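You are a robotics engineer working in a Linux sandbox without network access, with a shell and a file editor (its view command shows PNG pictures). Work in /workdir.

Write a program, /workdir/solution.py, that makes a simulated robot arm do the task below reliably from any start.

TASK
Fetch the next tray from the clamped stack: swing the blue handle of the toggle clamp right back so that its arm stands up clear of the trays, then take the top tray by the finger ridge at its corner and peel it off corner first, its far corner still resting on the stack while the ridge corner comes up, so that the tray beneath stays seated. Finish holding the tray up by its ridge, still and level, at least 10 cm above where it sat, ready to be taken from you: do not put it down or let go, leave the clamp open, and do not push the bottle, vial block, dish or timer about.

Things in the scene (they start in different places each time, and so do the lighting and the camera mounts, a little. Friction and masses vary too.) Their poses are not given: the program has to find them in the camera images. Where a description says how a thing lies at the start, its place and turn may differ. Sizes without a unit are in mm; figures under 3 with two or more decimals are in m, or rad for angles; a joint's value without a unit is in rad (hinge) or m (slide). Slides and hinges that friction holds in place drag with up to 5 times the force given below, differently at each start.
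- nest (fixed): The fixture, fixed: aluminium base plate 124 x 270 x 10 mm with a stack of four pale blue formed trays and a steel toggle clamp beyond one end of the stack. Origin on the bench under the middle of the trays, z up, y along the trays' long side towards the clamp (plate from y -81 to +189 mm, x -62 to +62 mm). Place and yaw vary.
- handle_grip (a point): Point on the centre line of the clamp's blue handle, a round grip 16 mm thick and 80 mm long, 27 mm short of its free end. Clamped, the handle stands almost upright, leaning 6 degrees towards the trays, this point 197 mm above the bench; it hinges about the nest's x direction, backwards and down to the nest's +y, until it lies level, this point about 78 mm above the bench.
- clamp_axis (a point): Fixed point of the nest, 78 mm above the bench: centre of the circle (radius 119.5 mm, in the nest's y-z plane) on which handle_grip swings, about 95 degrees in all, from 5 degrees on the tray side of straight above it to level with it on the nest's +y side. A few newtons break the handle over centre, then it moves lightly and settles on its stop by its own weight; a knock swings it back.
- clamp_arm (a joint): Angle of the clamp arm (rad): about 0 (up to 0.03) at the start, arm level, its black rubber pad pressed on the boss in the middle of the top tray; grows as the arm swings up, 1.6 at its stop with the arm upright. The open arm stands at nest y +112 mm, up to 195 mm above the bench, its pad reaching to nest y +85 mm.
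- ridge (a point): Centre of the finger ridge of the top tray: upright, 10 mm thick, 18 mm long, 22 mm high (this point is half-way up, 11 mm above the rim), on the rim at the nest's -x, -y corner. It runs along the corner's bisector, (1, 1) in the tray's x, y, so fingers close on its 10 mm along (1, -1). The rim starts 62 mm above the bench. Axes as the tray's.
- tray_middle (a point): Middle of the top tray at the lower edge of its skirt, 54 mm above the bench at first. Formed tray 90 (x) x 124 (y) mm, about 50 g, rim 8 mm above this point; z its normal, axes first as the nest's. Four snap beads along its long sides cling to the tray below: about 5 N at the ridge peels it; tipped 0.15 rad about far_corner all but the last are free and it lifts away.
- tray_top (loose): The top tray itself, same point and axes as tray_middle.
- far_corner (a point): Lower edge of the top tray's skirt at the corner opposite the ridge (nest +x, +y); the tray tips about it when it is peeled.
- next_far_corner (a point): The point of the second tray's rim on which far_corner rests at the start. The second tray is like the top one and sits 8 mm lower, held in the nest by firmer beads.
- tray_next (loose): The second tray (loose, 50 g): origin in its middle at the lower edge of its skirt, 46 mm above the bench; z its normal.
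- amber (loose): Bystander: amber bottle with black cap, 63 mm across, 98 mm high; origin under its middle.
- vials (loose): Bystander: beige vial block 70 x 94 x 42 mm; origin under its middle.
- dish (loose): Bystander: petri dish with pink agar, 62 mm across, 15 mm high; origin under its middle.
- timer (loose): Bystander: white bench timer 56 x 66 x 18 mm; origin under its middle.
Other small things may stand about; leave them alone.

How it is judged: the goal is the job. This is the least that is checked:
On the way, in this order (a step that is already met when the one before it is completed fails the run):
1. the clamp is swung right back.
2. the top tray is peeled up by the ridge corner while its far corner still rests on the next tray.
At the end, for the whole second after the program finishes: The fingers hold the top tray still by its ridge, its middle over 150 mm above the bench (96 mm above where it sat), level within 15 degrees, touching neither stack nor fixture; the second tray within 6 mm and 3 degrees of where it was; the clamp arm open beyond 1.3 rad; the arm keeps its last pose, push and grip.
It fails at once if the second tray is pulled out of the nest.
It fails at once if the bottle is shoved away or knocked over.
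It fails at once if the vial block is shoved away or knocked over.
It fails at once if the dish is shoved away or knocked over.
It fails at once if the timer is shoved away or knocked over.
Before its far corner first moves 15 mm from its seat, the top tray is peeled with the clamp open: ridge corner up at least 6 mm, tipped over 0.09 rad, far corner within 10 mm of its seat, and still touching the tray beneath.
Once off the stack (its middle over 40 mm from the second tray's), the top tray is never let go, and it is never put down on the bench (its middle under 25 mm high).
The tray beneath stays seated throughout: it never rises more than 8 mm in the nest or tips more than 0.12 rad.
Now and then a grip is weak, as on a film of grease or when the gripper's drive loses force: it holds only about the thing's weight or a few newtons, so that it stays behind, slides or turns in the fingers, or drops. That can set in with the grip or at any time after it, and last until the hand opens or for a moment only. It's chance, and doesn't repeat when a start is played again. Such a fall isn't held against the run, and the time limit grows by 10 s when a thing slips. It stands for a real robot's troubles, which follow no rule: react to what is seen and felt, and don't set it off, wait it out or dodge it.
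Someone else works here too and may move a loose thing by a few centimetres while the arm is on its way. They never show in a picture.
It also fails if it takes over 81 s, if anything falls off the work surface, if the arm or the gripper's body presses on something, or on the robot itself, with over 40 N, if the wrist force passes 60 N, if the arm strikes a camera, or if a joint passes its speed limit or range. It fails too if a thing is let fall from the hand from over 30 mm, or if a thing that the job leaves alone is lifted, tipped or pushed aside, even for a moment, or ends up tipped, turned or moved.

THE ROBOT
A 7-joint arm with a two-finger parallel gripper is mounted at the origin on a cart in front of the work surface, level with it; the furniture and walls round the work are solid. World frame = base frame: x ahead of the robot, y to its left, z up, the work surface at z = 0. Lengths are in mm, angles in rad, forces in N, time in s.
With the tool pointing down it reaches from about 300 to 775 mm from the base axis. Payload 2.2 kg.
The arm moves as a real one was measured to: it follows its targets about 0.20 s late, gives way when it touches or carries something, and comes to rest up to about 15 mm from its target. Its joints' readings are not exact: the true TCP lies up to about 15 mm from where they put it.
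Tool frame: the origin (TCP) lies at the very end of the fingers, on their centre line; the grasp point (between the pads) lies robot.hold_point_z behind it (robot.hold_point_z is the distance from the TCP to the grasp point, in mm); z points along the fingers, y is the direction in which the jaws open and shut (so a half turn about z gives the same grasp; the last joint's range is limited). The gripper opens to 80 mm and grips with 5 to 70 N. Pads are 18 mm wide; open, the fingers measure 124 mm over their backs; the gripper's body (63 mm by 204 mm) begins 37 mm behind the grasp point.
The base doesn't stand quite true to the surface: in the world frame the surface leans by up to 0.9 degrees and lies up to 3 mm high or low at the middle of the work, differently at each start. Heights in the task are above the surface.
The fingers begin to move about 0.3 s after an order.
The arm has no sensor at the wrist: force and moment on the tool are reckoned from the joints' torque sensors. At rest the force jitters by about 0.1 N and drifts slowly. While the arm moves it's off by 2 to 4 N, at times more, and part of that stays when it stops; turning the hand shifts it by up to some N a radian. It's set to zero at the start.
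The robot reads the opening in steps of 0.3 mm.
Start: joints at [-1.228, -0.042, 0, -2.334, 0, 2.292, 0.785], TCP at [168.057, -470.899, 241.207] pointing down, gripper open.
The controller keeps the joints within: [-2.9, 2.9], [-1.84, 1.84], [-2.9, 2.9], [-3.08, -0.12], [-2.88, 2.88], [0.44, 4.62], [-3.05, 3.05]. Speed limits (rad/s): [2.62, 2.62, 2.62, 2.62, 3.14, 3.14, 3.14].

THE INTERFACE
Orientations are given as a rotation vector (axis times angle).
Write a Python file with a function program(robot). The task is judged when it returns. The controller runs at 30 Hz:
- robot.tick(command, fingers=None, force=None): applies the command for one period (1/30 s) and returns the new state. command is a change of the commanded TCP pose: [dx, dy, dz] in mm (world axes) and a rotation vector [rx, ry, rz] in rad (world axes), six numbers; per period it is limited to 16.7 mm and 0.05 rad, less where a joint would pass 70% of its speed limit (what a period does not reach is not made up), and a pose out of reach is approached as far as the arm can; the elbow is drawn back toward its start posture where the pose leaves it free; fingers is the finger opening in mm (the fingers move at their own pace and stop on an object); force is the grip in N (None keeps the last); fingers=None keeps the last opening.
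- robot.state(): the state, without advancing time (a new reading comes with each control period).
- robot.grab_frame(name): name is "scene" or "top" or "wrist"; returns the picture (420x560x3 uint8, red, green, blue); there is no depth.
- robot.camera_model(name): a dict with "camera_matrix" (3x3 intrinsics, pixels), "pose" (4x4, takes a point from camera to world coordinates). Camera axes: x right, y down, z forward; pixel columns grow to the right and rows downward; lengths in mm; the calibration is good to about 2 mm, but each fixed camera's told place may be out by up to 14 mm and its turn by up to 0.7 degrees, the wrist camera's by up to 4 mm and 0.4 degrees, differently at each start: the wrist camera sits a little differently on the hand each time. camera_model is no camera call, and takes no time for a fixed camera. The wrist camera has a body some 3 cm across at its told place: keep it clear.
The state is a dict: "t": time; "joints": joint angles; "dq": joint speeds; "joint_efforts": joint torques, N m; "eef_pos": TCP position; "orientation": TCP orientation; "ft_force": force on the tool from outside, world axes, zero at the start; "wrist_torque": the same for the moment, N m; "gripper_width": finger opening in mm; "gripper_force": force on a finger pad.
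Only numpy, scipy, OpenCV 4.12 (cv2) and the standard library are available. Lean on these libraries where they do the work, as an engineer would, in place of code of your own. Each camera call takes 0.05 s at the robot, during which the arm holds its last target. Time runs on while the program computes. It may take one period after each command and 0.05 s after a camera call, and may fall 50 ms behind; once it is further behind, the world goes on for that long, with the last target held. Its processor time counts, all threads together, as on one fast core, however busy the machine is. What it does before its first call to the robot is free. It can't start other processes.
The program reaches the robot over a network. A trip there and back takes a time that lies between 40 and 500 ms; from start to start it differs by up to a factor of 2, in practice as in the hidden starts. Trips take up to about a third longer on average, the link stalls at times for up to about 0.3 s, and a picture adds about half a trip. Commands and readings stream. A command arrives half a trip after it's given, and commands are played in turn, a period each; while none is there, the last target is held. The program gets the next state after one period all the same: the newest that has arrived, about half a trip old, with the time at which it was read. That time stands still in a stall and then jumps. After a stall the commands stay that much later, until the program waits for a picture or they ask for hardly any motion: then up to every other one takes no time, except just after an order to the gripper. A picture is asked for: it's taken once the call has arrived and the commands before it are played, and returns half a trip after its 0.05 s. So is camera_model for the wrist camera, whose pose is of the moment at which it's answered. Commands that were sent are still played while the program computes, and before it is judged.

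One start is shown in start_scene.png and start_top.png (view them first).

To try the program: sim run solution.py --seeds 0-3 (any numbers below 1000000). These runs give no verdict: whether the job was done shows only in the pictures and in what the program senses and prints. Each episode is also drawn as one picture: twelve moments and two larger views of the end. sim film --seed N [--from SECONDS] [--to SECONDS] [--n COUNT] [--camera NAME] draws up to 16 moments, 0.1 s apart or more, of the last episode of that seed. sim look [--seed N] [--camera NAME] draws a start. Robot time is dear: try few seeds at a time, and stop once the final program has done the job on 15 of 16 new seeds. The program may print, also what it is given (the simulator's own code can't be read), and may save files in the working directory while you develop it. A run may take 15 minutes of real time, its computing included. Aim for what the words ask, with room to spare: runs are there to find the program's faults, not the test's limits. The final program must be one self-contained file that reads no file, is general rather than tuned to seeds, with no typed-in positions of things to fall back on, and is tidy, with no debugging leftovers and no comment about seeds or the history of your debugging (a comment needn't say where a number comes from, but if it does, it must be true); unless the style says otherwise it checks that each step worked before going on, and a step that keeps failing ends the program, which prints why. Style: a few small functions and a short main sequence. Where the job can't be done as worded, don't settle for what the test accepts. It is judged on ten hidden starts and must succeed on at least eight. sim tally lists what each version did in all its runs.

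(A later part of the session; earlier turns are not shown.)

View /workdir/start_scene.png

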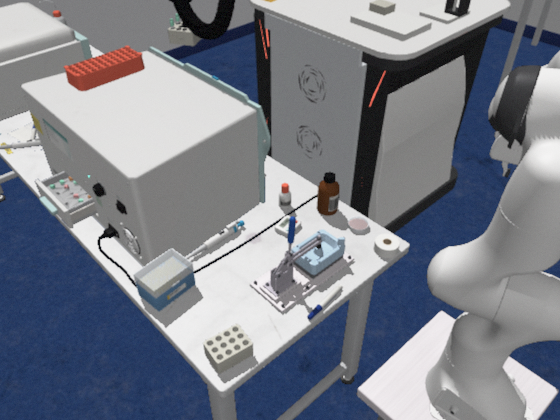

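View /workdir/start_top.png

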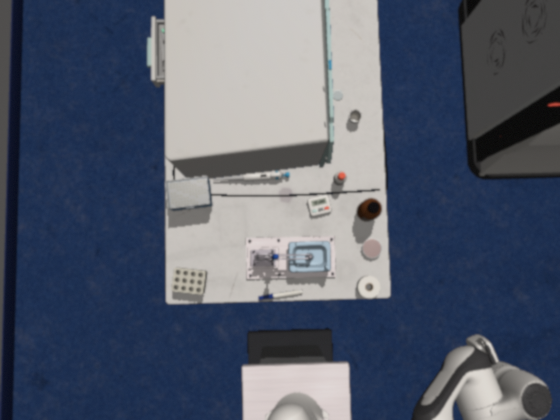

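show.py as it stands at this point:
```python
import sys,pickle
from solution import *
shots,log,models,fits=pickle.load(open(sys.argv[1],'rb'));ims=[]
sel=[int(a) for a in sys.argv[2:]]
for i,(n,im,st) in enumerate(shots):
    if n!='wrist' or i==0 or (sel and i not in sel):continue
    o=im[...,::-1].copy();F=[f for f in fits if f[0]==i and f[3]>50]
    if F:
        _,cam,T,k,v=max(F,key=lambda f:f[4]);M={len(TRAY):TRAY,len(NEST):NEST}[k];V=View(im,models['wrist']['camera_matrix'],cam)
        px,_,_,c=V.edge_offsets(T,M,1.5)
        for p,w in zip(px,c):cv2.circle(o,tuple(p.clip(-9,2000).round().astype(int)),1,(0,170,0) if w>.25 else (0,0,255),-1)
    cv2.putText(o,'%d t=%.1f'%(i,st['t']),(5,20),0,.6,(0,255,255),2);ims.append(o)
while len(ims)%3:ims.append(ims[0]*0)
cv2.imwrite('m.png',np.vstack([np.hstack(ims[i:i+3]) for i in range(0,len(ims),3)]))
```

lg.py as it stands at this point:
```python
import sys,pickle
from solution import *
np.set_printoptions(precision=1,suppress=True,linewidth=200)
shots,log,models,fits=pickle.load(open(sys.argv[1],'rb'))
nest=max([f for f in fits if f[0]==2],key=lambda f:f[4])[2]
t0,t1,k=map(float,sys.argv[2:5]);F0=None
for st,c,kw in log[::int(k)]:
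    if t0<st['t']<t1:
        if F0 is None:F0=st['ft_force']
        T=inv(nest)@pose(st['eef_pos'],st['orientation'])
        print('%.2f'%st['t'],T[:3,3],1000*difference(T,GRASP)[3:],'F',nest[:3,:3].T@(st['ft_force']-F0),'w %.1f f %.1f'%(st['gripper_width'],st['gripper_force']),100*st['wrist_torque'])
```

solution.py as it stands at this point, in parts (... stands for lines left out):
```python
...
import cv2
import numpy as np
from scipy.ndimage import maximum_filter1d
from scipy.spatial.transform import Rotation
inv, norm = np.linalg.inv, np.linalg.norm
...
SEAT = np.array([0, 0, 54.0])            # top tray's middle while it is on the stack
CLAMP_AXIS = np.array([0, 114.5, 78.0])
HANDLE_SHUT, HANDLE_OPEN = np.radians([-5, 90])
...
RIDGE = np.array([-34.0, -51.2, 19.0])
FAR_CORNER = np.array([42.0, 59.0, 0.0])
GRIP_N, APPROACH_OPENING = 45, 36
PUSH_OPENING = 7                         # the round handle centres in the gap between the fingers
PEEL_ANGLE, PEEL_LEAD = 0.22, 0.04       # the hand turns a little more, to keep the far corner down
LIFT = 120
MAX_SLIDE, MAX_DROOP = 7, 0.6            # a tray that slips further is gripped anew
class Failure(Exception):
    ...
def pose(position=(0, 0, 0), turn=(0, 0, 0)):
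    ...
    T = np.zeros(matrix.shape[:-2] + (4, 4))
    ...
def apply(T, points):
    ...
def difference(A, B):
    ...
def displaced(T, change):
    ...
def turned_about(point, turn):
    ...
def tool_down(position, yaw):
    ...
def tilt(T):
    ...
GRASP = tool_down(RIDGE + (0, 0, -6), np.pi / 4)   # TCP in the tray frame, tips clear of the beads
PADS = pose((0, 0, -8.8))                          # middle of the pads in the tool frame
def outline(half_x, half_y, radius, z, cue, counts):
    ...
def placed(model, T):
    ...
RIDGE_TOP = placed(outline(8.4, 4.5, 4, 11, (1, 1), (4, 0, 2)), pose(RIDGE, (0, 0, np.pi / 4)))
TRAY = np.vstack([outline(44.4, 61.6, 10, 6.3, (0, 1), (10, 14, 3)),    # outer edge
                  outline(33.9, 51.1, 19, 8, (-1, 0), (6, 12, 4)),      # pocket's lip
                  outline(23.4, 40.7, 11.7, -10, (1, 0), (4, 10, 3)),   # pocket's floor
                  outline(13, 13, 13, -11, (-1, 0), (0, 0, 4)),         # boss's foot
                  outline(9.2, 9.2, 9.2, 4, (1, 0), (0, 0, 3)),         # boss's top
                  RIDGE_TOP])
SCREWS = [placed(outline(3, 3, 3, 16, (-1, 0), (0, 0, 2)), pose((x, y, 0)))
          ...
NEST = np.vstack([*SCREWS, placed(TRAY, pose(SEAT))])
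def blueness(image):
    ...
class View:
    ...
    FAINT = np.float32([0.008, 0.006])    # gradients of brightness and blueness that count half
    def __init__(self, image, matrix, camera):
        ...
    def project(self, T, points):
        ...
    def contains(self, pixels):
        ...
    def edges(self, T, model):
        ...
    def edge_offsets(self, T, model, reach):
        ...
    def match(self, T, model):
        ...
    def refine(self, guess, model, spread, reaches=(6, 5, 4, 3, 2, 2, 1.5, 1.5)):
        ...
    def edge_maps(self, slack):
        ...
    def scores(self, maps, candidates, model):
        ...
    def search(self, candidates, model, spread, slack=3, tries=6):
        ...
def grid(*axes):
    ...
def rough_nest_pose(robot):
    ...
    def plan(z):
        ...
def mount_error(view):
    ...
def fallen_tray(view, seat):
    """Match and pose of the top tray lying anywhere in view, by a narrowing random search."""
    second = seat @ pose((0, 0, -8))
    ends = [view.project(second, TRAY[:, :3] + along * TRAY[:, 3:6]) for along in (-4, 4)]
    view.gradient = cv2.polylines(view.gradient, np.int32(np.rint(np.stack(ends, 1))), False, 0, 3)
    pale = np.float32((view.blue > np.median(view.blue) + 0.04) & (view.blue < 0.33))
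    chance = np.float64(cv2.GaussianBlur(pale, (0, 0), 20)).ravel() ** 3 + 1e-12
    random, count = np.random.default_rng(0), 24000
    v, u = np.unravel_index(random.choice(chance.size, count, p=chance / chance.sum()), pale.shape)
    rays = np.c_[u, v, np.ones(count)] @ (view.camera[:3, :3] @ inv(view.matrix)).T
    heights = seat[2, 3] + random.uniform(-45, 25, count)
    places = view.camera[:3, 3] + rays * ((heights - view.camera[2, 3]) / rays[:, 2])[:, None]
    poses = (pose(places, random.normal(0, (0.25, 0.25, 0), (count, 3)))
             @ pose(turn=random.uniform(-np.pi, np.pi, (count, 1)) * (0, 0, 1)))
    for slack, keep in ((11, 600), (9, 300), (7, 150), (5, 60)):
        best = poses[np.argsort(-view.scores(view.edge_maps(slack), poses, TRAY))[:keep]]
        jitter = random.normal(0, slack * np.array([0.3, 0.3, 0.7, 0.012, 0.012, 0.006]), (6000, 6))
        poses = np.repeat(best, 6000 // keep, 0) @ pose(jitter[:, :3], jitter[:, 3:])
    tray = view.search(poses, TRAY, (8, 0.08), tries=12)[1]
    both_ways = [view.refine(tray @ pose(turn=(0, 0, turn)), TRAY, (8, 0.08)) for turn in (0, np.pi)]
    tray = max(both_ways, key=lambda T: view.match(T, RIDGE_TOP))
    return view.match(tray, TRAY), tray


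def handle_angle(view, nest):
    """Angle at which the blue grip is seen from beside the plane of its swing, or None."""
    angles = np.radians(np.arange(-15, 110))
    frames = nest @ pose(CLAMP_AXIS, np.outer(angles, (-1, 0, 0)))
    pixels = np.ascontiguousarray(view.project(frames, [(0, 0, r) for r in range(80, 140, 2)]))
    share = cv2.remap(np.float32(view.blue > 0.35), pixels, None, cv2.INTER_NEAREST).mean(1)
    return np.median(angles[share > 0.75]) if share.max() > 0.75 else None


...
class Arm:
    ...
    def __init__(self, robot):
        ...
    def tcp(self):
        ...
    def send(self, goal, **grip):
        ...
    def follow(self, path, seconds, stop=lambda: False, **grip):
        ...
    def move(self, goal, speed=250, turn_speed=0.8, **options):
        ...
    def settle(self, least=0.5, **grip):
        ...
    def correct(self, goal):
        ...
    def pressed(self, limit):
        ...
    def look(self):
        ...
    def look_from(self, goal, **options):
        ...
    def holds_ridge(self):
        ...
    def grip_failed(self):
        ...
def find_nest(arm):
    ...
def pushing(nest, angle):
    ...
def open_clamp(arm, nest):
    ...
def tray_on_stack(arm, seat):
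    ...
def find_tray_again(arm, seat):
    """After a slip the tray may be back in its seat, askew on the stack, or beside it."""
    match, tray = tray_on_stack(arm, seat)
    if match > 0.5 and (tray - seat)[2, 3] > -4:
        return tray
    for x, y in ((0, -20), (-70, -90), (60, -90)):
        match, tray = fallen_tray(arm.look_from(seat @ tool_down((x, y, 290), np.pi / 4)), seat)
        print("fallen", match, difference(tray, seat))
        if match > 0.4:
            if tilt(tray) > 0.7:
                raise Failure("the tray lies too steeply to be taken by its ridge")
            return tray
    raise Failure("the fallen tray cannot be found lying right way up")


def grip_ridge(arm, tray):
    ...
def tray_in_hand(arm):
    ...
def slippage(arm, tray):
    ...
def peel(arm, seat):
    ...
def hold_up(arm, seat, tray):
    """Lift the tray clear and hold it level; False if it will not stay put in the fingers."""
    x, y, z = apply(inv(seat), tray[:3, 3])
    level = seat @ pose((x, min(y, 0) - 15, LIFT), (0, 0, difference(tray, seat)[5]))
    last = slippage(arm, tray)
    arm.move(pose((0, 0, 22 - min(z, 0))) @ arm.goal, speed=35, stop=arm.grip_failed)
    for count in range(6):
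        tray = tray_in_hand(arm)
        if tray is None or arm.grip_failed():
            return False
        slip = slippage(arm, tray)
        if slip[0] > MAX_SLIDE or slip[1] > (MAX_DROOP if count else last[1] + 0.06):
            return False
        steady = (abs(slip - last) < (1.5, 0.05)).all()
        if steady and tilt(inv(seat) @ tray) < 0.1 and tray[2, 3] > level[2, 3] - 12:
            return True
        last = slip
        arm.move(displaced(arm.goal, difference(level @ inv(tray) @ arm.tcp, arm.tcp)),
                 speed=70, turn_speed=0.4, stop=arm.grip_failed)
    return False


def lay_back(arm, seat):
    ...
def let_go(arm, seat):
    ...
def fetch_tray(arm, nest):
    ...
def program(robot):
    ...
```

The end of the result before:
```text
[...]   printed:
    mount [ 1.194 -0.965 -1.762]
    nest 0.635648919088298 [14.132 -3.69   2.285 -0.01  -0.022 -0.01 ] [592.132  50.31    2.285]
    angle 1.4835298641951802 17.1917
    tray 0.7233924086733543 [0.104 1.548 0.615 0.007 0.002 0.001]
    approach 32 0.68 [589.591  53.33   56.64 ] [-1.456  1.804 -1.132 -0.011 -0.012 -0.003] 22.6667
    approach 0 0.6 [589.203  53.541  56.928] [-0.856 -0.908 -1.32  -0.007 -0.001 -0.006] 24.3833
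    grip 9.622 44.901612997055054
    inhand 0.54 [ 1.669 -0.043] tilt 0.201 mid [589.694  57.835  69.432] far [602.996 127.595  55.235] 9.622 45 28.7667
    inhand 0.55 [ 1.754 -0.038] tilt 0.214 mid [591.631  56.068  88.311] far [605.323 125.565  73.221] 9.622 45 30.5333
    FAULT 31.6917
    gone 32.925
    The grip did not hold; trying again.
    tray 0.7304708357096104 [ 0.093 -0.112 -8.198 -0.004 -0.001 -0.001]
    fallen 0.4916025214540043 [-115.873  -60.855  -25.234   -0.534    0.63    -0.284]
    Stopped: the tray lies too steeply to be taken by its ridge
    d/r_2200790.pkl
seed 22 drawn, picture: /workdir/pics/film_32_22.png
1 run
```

```bash
cd /workdir; python3 show.py d/r_2200790.pkl 3 9 10 11 12; sim film --seed 22 --from 31.7 --to 33.3 --n 12
```

View /workdir/m.png

```text
picture: /workdir/pics/part_1_22.png
```

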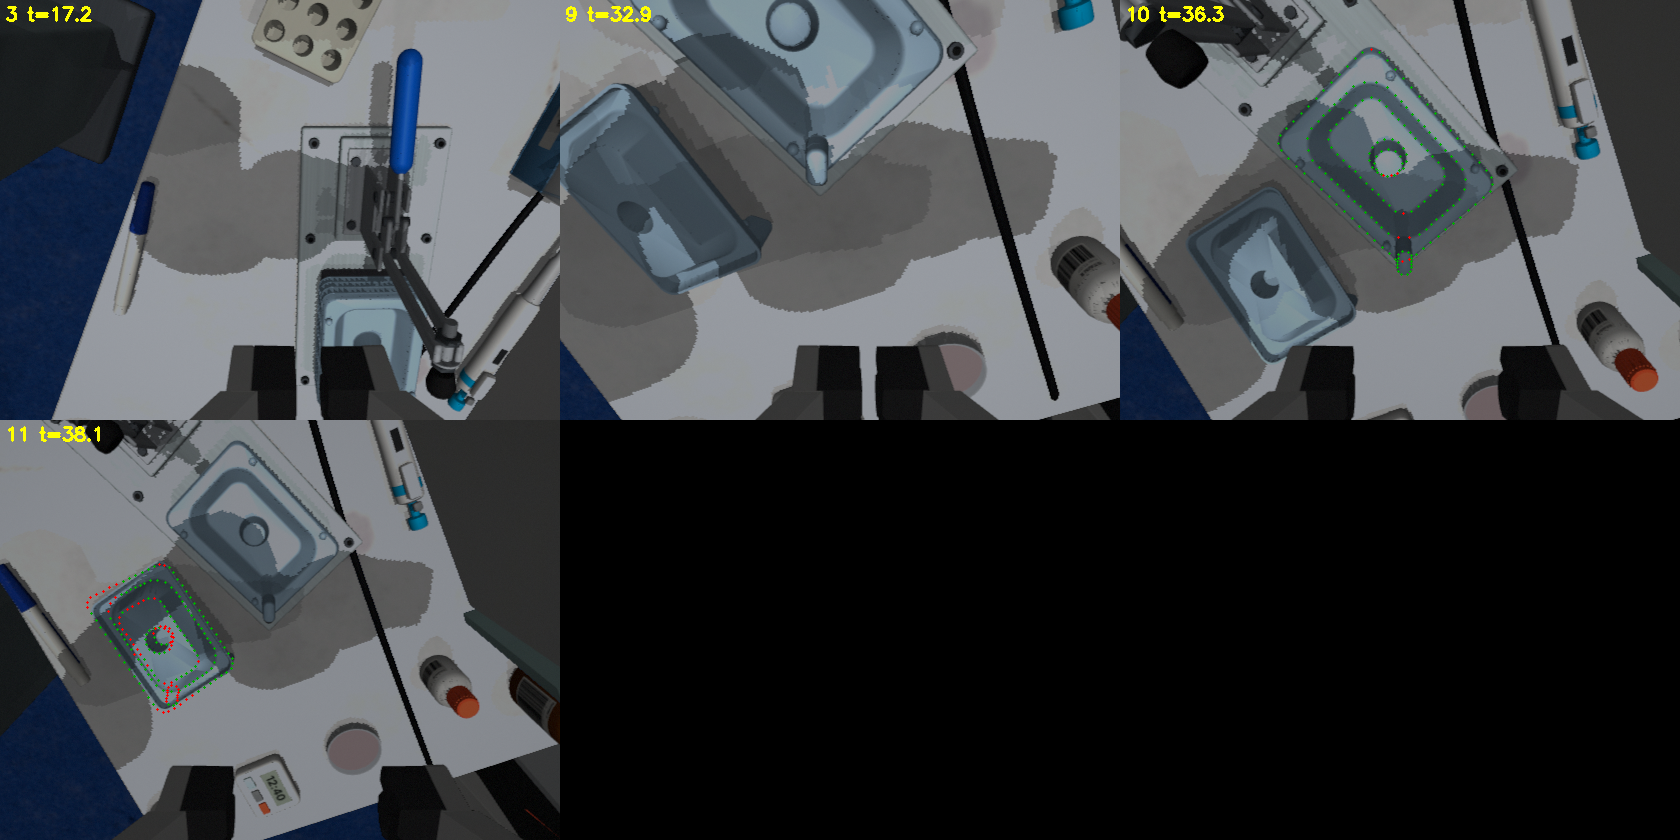

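```bash
cd /workdir; cat > off1.py <<'E'
import pickle,time
from solution import *
np.set_printoptions(precision=3,suppress=True,linewidth=200)
for f in '2197946 2197911 2197889 2197985 2199433 2200790'.split():
    shots,log,models,fits=pickle.load(open(f'd/r_{f}.pkl','rb'))
    F=max([f for f in fits if f[0]==2],key=lambda f:f[4]);nest=F[2];M=inv(pose(shots[2][2]['eef_pos'],shots[2][2]['orientation']))@F[1]
    n,im,st=shots[3];v=View(im,models['wrist']['camera_matrix'],pose(st['eef_pos'],st['orientation'])@M)
    sh=np.arange(-12,13,2);t=time.time();m,N=v.search(nest@grid(sh,sh,0,0,0,0),NEST,(4,.01))
    print(f,round(m,2),difference(N,nest),handle_angle(v,nest),handle_angle(v,N),round(time.time()-t,2))
shots,log,models,fits=pickle.load(open(f'd/r_2200790.pkl','rb'))
F=max([f for f in fits if f[0]==11 and f[3]>50],key=lambda f:f[4]);v=View(shots[11][1],models['wrist']['camera_matrix'],F[1]);print(v.match(F[2],TRAY),v.match(F[2],RIDGE_TOP))
seat=max([f for f in fits if f[0]==4],key=lambda f:f[4])[2]
T=v.refine(seat@pose((0,0,-8)),TRAY,(6,.03));print(v.match(T,TRAY),v.match(T,RIDGE_TOP))
t=time.time();m,T2=fallen_tray(v,pose((0,0,500))@seat@pose((3000,0,-500)));print(m,difference(T2,T),time.time()-t)
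E
python3 off1.py
```

```text
2197946 0.33 [ 2.46  -0.725  1.483  0.006 -0.001 -0.002] 1.5009831567151235 1.5969762655748116 0.39
2197911 0.37 [ 0.404  0.052  2.039  0.005 -0.004 -0.   ] 1.5707963267948966 1.5882496193148399 0.42
2197889 0.31 [ 0.031  0.542 -2.073  0.014 -0.01   0.001] 1.562069680534925 1.562069680534925 0.44
2197985 0.37 [ 0.2    1.674 -0.845  0.008  0.003 -0.002] 1.5271630954950384 1.5446163880149815 0.4
2199433 0.36 [ 1.224  0.987  1.581  0.005 -0.002 -0.003] 1.4922565104551517 1.5533430342749532 0.35
2200790 0.39 [ 0.902  1.818  1.588  0.007  0.007 -0.001] 1.4835298641951802 1.5707963267948966 0.37
0.493378086482546 0.08726498201852922
0.7744910379727734 0.47229300834657223
0.7733085473720037 [-0.002 -0.005 -0.064 -0.002  0.001 -0.   ] 1.561765432357788
```

```bash
cd /workdir; python3 - <<'E'
s=open('solution.py').read()
s=s.replace('''    angles = np.radians(np.arange(-15, 110))
''','''    shifts = np.arange(-10, 11, 2)
    match, seen = view.search(nest @ grid(shifts, shifts, 0, 0, 0, 0), NEST, (4, 0.01), tries=3)
    angles = np.radians(np.arange(-15, 110))
''').replace("frames = nest @ pose(CLAMP_AXIS","frames = (seen if match > 0.2 else nest) @ pose(CLAMP_AXIS")
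s=s.replace('''"""Match and pose of the top tray lying anywhere in view, by a narrowing random search."""''','''"""Pose of the top tray lying right way up in view, by a narrowing random search; or None."""''')
s=s.replace('''    return view.match(tray, TRAY), tray


def handle''','''    print("fallen", view.match(tray, TRAY), view.match(tray, RIDGE_TOP), difference(tray, seat))
    return tray if view.match(tray, TRAY) > 0.45 and view.match(tray, RIDGE_TOP) > 0.2 else None


def handle''')
s=s.replace('''        match, tray = fallen_tray(arm.look_from(seat @ tool_down((x, y, 290), np.pi / 4)), seat)
        print("fallen", match, difference(tray, seat))
        if match > 0.4:
''','''        tray = fallen_tray(arm.look_from(seat @ tool_down((x, y, 290), np.pi / 4)), seat)
        if tray is not None:
''')
s=s.replace("min(y, 0) - 15, LIFT","min(y, 0), LIFT")
open('solution.py','w').write(s)
E
(cat solution.py rec.py fault.py; echo "FZ,FT,FW=140,99,10.1") > devA.py; (cat solution.py rec.py fault.py; echo "FZ,FT,FW=125,0.5,14") > devB.py; sim run devA.py --seeds 21 | tee outA.txt;  sim run devB.py --seeds 22 | tee outB.txt
```

```text
seed 21: stopped at 37.36 s: the force at the wrist passed 60 N (37.36 s, 1.35 s of it while the program computed)
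  peaks (forces smoothed over 0.04 s; joint_speed as a share of its limit): {'wrist_N': 60.68, 'joint_speed': 0.45}
  printed:
    mount [-1.834 -0.392  0.433]
    nest 0.6478816486340594 [ -6.185 -16.012   5.828  -0.026  -0.009   0.025] [487.815 -82.012   5.828]
    angle 1.5533430342749532 16.425
    tray 0.7374648837019004 [ 1.664 -0.306  0.871  0.001  0.005 -0.001]
    approach 32 0.69 [487.928 -78.407  61.12 ] [ 0.789  2.794 -0.46  -0.017 -0.008  0.004] 21.325
    approach 0 0.63 [487.656 -77.972  61.629] [-0.733  0.21  -0.726 -0.017 -0.005 -0.004] 22.9167
    grip 9.622 44.85461711883545
    inhand 0.62 [ 1.106 -0.012] tilt 0.224 mid [490.133 -75.397  75.568] far [552.084 -41.439  59.631] 9.622 45 27.1417
    inhand 0.6 [ 1.065 -0.014] tilt 0.234 mid [491.116 -77.549  91.374] far [553.178 -44.105  74.798] 9.622 45 28.725
    FAULT 29.6
    inhand 0.17 [12.009 -0.458] tilt 0.407 mid [503.838 -73.449 209.753] far [561.887 -40.31  237.628] 10.187999999999999 45 30.925
    The grip did not hold; trying again.
    inhand 0.17 [12.042 -0.454] tilt 0.403 mid [503.894 -73.423 209.609] far [562.049 -40.236 237.207] 10.187999999999999 45 31.8583
    inhand 0.47 [ 8.262 -0.27 ] tilt 0.257 mid [488.4   -82.063  78.414] far [549.71  -47.702  95.888] 10.187999999999999 45 35.0083
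    inhand 0.36 [10.118 -0.349] tilt 0.378 mid [494.851 -86.115  78.604] far [553.247 -50.857 102.929] 10.471 45 36.6917
    d/r_2202671.pkl
seed 21 drawn, picture: /workdir/pics/film_33_21.png
1 run
seed 22: ran (50.15 s, 1.54 s of it while the program computed)
  peaks (forces smoothed over 0.04 s; joint_speed as a share of its limit): {'wrist_N': 3.51, 'joint_speed': 0.46}
  printed:
    mount [ 1.194 -0.965 -1.762]
    nest 0.635648919088298 [14.132 -3.69   2.285 -0.01  -0.022 -0.01 ] [592.132  50.31    2.285]
    angle 1.5707963267948966 17.1917
    tray 0.7255149609974159 [ 0.116  1.603  0.635  0.009  0.004 -0.001]
    approach 32 0.68 [589.593  53.317  56.611] [-1.395  1.731 -1.216 -0.008 -0.011 -0.001] 22.7667
    approach 0 0.61 [589.228  53.501  56.943] [-0.613 -0.61  -1.278 -0.006  0.001 -0.004] 24.5417
    grip 9.622 44.93896543979645
    inhand 0.55 [ 1.774 -0.059] tilt 0.185 mid [589.819  57.261  69.928] far [603.253 127.222  56.892] 9.622 45 28.9
    inhand 0.53 [ 1.847 -0.051] tilt 0.201 mid [591.629  55.911  88.764] far [605.372 125.588  74.577] 9.622 45 30.65
    FAULT 31.525
    gone 33.3083
    The grip did not hold; trying again.
    tray 0.3104203168986498 [ 0.434  0.46  -6.521  0.003 -0.006  0.003]
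    fallen 0.6343801166888732 0.5027416434246151 [  0.435 -24.469  12.105  -0.043   0.006  -0.514]
    approach 32 0.65 [589.158  30.567  70.32 ] [ 1.108  2.595 -0.212  0.001  0.009 -0.015] 41.9
    approach 0 0.6 [588.806  31.233  70.658] [-0.578  0.886 -1.41  -0.002  0.008 -0.022] 43.5333
    grip 9.622 44.951435923576355
    inhand 0.6 [1.535 0.008] tilt 0.056 mid [593.716  31.668  86.591] far [640.615  86.801  84.175] 9.622 45 46.3083
    inhand 0.62 [1.615 0.007] tilt 0.032 mid [589.739  28.387 176.81 ] far [638.31   82.103 176.179] 9.622 45 48.6333
    Holding the tray up.
    d/r_2204044.pkl
seed 22 drawn, picture: /workdir/pics/film_34_22.png
1 run
```

```bash
cd /workdir; python3 show.py d/r_2202671.pkl 8 9 11 12; sim film --seed 21 --from 29.5 --to 37.3 --n 12
```

View /workdir/m.png

View /workdir/pics/part_2_21.png

```text
picture: /workdir/pics/part_2_21.png
```

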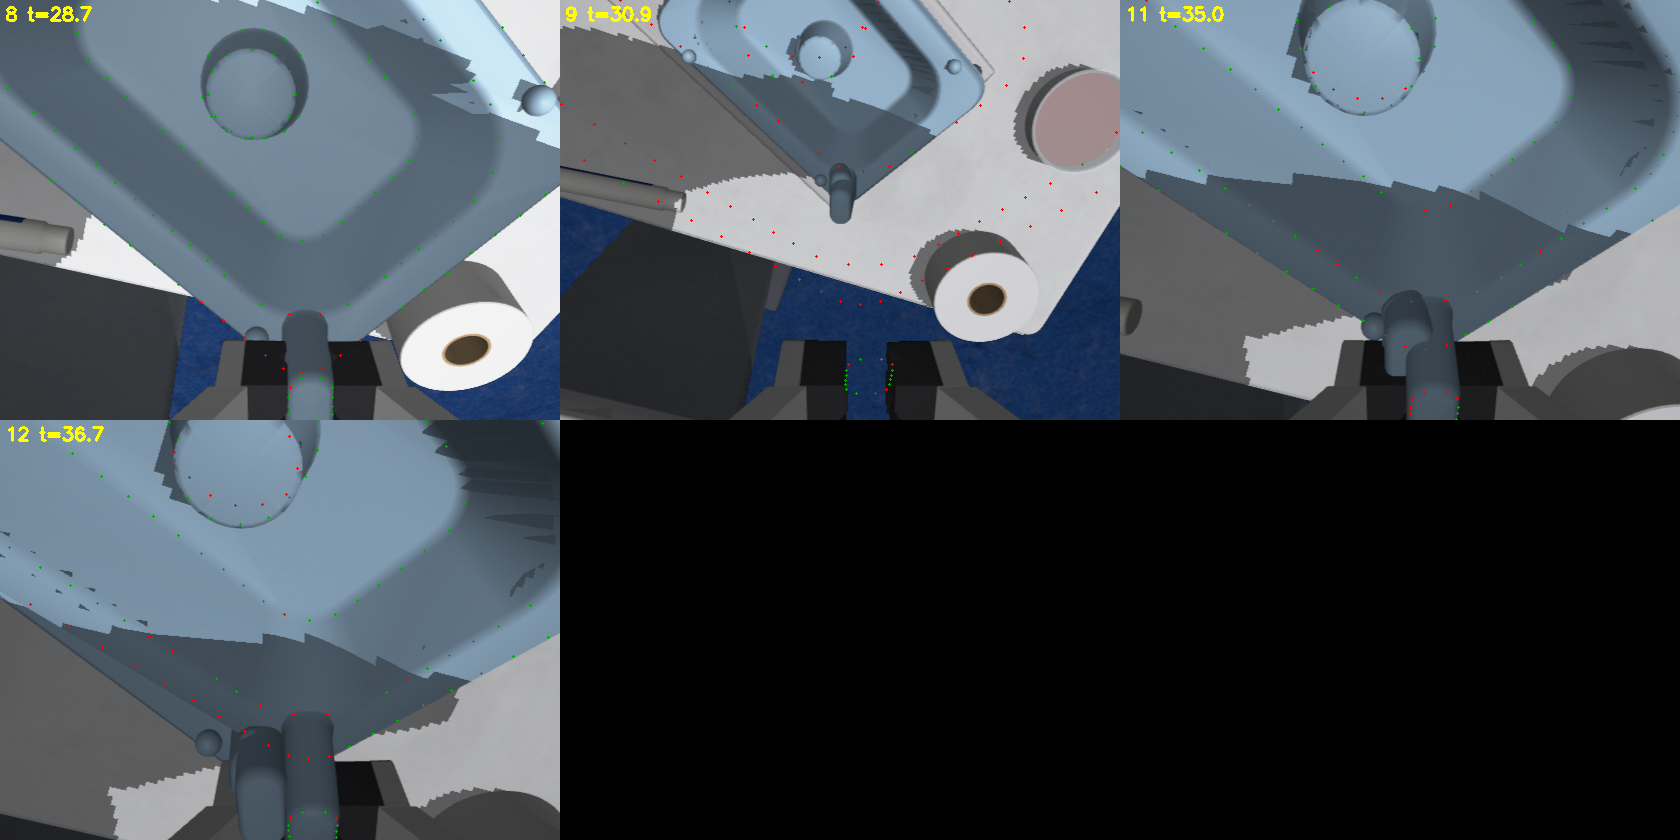

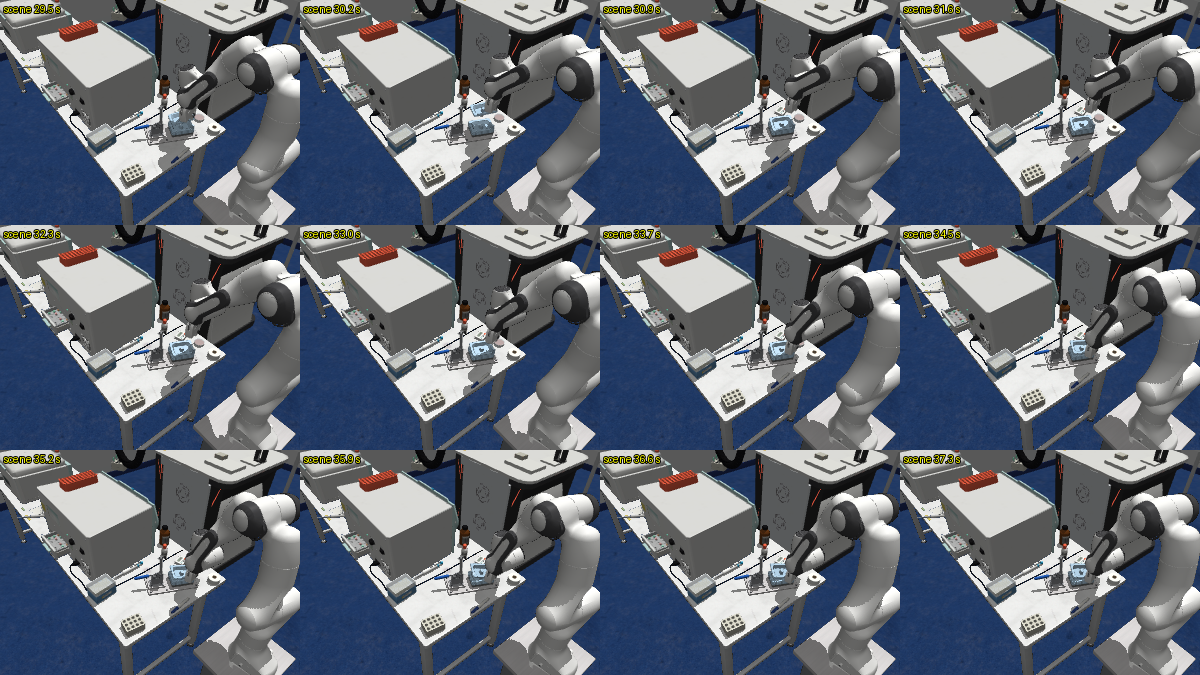

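```bash
cd /workdir; python3 lg.py d/r_2199433.pkl 29.3 31 4 | cut -c1-130;  python3 lg.py d/r_2202671.pkl 29.4 31 3| cut -c1-130; python3 lg.py d/r_2194978.pkl 64.5 70 6| cut -c1-130
```

```text
29.42 [-22.5 -48.7 132. ] [-180.3  100.8    7.9] F [0. 0. 0.] w 9.6 f 45.0 [ 20.1 -41.5   2.4]
29.52 [-22.  -52.2 143.2] [-157.7   89.     7. ] F [-0.7 -0.1  0.9] w 9.6 f 45.0 [ 14.3 -31.8   0.3]
29.67 [-22.6 -56.9 158.9] [-123.8   71.8    6.8] F [-0.5  0.5  0.6] w 9.9 f 5.0 [  2.4 -29.1 -14.1]
29.81 [-24.1 -61.2 173.7] [-91.5  54.    7.4] F [-0.5 -0.1  1.2] w 9.9 f 5.0 [  8.4 -20.3  -3.2]
29.95 [-26.  -64.4 185. ] [-66.4  38.9   8.5] F [-1.5  0.4  1.5] w 9.9 f 5.0 [ -6.  -18.9 -16.8]
30.07 [-27.8 -66.2 190.8] [-54.3  30.8   9.4] F [-1.3  0.5  1.4] w 9.9 f 5.0 [ -7.1 -14.1 -18.8]
30.21 [-29.5 -67.  192.4] [-50.5  29.    9.9] F [-1.4  0.7  1.1] w 9.9 f 5.0 [ -7.3 -15.3 -19.1]
30.34 [-30.4 -67.2 192. ] [-49.9  30.5  10.2] F [-1.3  0.7  1. ] w 9.9 f 5.0 [ -7.5 -15.5 -19.4]
30.48 [-30.7 -67.6 191.7] [-49.6  31.5   9.9] F [-1.4  0.7  1.2] w 9.9 f 5.0 [ -5.8 -11.7 -18.4]
30.61 [-30.7 -67.9 191.7] [-49.3  31.7   9.8] F [-1.3  0.6  1.2] w 9.9 f 5.0 [ -5.  -13.3 -17.9]
29.43 [-24.8 -44.  121.7] [-195.3  113.8   10.3] F [0. 0. 0.] w 9.6 f 45.0 [ 21.6 -44.6   3.3]
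29.52 [-23.  -44.5 128.5] [-185.7  103.5    8.6] F [-0.6 -0.2  0.7] w 9.6 f 45.0 [ 21.9 -42.2   5. ]
29.63 [-21.9 -45.7 140.3] [-162.5   89.8    7.1] F [-0.8  0.2  1.1] w 9.6 f 45.0 [ 15.1 -32.8  -3.3]
29.72 [-21.8 -46.9 149.7] [-142.4   79.5    6.5] F [-1.3  0.2  0.1] w 9.6 f 45.0 [  1.7 -51.7  -6.3]
29.82 [-22.4 -48.3 161.1] [-117.3   66.3    6.5] F [-1.2 -0.3  0.9] w 9.9 f 5.0 [  7.8 -37.9   0. ]
29.93 [-23.6 -49.6 173.6] [-89.9  51.1   7.1] F [-2.   0.2  1.9] w 9.9 f 5.0 [ -1.9 -25.9 -12.9]
30.02 [-24.8 -50.4 181.7] [-72.   40.6   7.9] F [-1.9  0.6  1.9] w 9.9 f 5.0 [ -3.9 -19.1 -16.5]
30.13 [-26.4 -51.3 188.7] [-57.2  31.2   8.8] F [-1.8  0.3  1.3] w 9.9 f 5.0 [ -6.1 -28.4 -13.1]
30.23 [-27.7 -51.9 191.8] [-51.   26.7   9.3] F [-1.8  0.5  1.7] w 10.2 f 0.0 [ -7.1 -25.2 -18. ]
30.32 [-28.7 -52.3 193.2] [-48.4  25.1   9.6] F [-1.5  0.6  1.5] w 10.2 f 0.0 [ -5.5 -22.6 -18.3]
30.43 [-29.4 -52.5 193. ] [-47.8  25.7   9.6] F [-1.6  0.5  1.6] w 10.2 f 0.0 [ -4.9 -22.8 -15. ]
30.51 [-29.7 -52.5 192.8] [-47.8  26.5   9.8] F [-1.4  0.5  1.8] w 10.2 f 0.0 [ -3.9 -15.  -15.3]
30.62 [-29.9 -52.4 192.6] [-47.8  27.   10. ] F [-1.3  0.4  1.7] w 10.2 f 0.0 [ -1.2 -18.2 -11.9]
64.61 [-28.7 -43.9  64.5] [-16.2   1.6  18.6] F [0. 0. 0.] w 35.9 f 1.4 [-30.6  31.6 -79.6]
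64.81 [-28.7 -43.9  64.5] [-16.2   1.6  18.6] F [0. 0. 0.] w 35.9 f 1.4 [-30.2  31.4 -78.5]
65.01 [-28.6 -43.5  64.4] [-16.2   1.7  18.9] F [-0.7 -2.   2. ] w 35.9 f 2.3 [-76.9  38.4 -82. ]
65.22 [-28.6 -43.5  64.4] [-16.2   1.9  18.1] F [ 0.4 -0.2  0.7] w 35.9 f 1.9 [-32.4  28.6 -76.9]
65.41 [-28.7 -43.6  64.5] [-15.9   3.2  17.2] F [0.5 0.1 0.3] w 35.9 f 1.6 [-21.8  24.1 -77.7]
65.61 [-28.7 -43.9  64.5] [-16.2   3.3  16.2] F [ 1.1 -1.  -0.8] w 33.1 f 1.1 [-40.9   6.9 -80. ]
65.81 [-28.9 -45.3  64.5] [-17.1   3.3  14.1] F [ 0.9 -0.4 -0.2] w 14.4 f 1.5 [-34.3  20.4 -77. ]
66.01 [-28.7 -45.3  64.5] [-17.2   3.2  13.6] F [ 1.1 -0.6 -0.8] w 10.2 f 1.6 [-32.9  15.8 -75.9]
66.20 [-28.8 -45.3  64.5] [-17.1   3.3  13.6] F [ 1.  -0.6 -0.7] w 10.2 f 1.5 [-34.8  18.  -78.6]
66.40 [-28.8 -45.3  64.5] [-17.1   3.9  13.4] F [ 1.2 -0.5 -0.9] w 10.2 f 1.3 [-33.8  16.  -76.6]
66.59 [-29.4 -45.8  64.6] [-21.5  10.3  12.9] F [ 1.4 -0.5 -2.1] w 10.5 f 0.9 [-28.8  17.  -71.3]
66.78 [-30.2 -45.8  64.7] [-33.4  22.6  13. ] F [ 2.1 -1.4 -3.3] w 10.8 f 0.6 [-35.6   2.5 -71.2]
67.01 [-30.5 -45.1  65.4] [-57.   44.9  13.7] F [ 2.  -1.  -3.4] w 10.2 f 1.1 [-29.7   1.5 -70.5]
67.21 [-30.2 -44.3  67.5] [-82.8  67.3  14.5] F [ 2.1 -0.8 -3.6] w 10.2 f 1.1 [-22.3   1.  -65.7]
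67.40 [-29.3 -43.4  70. ] [-105.1   85.7   15. ] F [ 2.  -1.  -3.6] w 10.2 f 1.1 [-16.8   0.5 -68.6]
67.62 [-28.7 -42.8  72.7] [-127.1  104.7   15.4] F [ 1.8 -1.5 -2.8] w 10.2 f 1.1 [-18.1  -5.2 -70.1]
67.81 [-28.1 -42.2  75.2] [-146.1  120.8   15.8] F [ 1.6 -1.8 -2.2] w 10.2 f 1.1 [-22.2 -10.8 -74.3]
68.01 [-27.4 -41.4  77.9] [-164.9  136.3   16.2] F [ 0.9 -1.1 -2. ] w 10.2 f 1.1 [-16.5  -9.7 -77.7]
68.22 [-26.6 -40.7  80.5] [-181.9  149.9   16.5] F [ 1.4 -0.8 -1.9] w 9.9 f 1.1 [-12.2 -13.2 -71.3]
68.41 [-26.2 -40.2  82.5] [-194.2  159.8   16.6] F [ 1.5 -0.7 -1.4] w 9.9 f 1.1 [-13.1 -20.6 -68.3]
68.60 [-25.8 -39.8  83.9] [-202.7  166.6   16.6] F [ 1.1 -0.5 -1.4] w 9.9 f 1.1 [-10.4 -21.3 -71.5]
68.81 [-25.6 -39.6  84.6] [-206.7  169.7   16.5] F [ 0.8 -0.4 -1.4] w 9.6 f 1.1 [ -8.7 -17.1 -76.2]
69.02 [-25.7 -39.7  84.6] [-207.2  170.2   16.3] F [ 0.7 -0.3 -1.3] w 9.6 f 1.1 [ -6.5 -15.1 -75.7]
69.68 [-25.7 -39.8  84.6] [-207.7  170.4   16.3] F [ 0.8 -0.2 -1.1] w 9.6 f 1.1 [ -6.9 -17.9 -74.7]
69.88 [-25.7 -39.7  84.6] [-207.8  170.4   16.3] F [ 0.8 -0.2 -1.2] w 9.6 f 1.1 [ -6.5 -16.1 -75.1]
```

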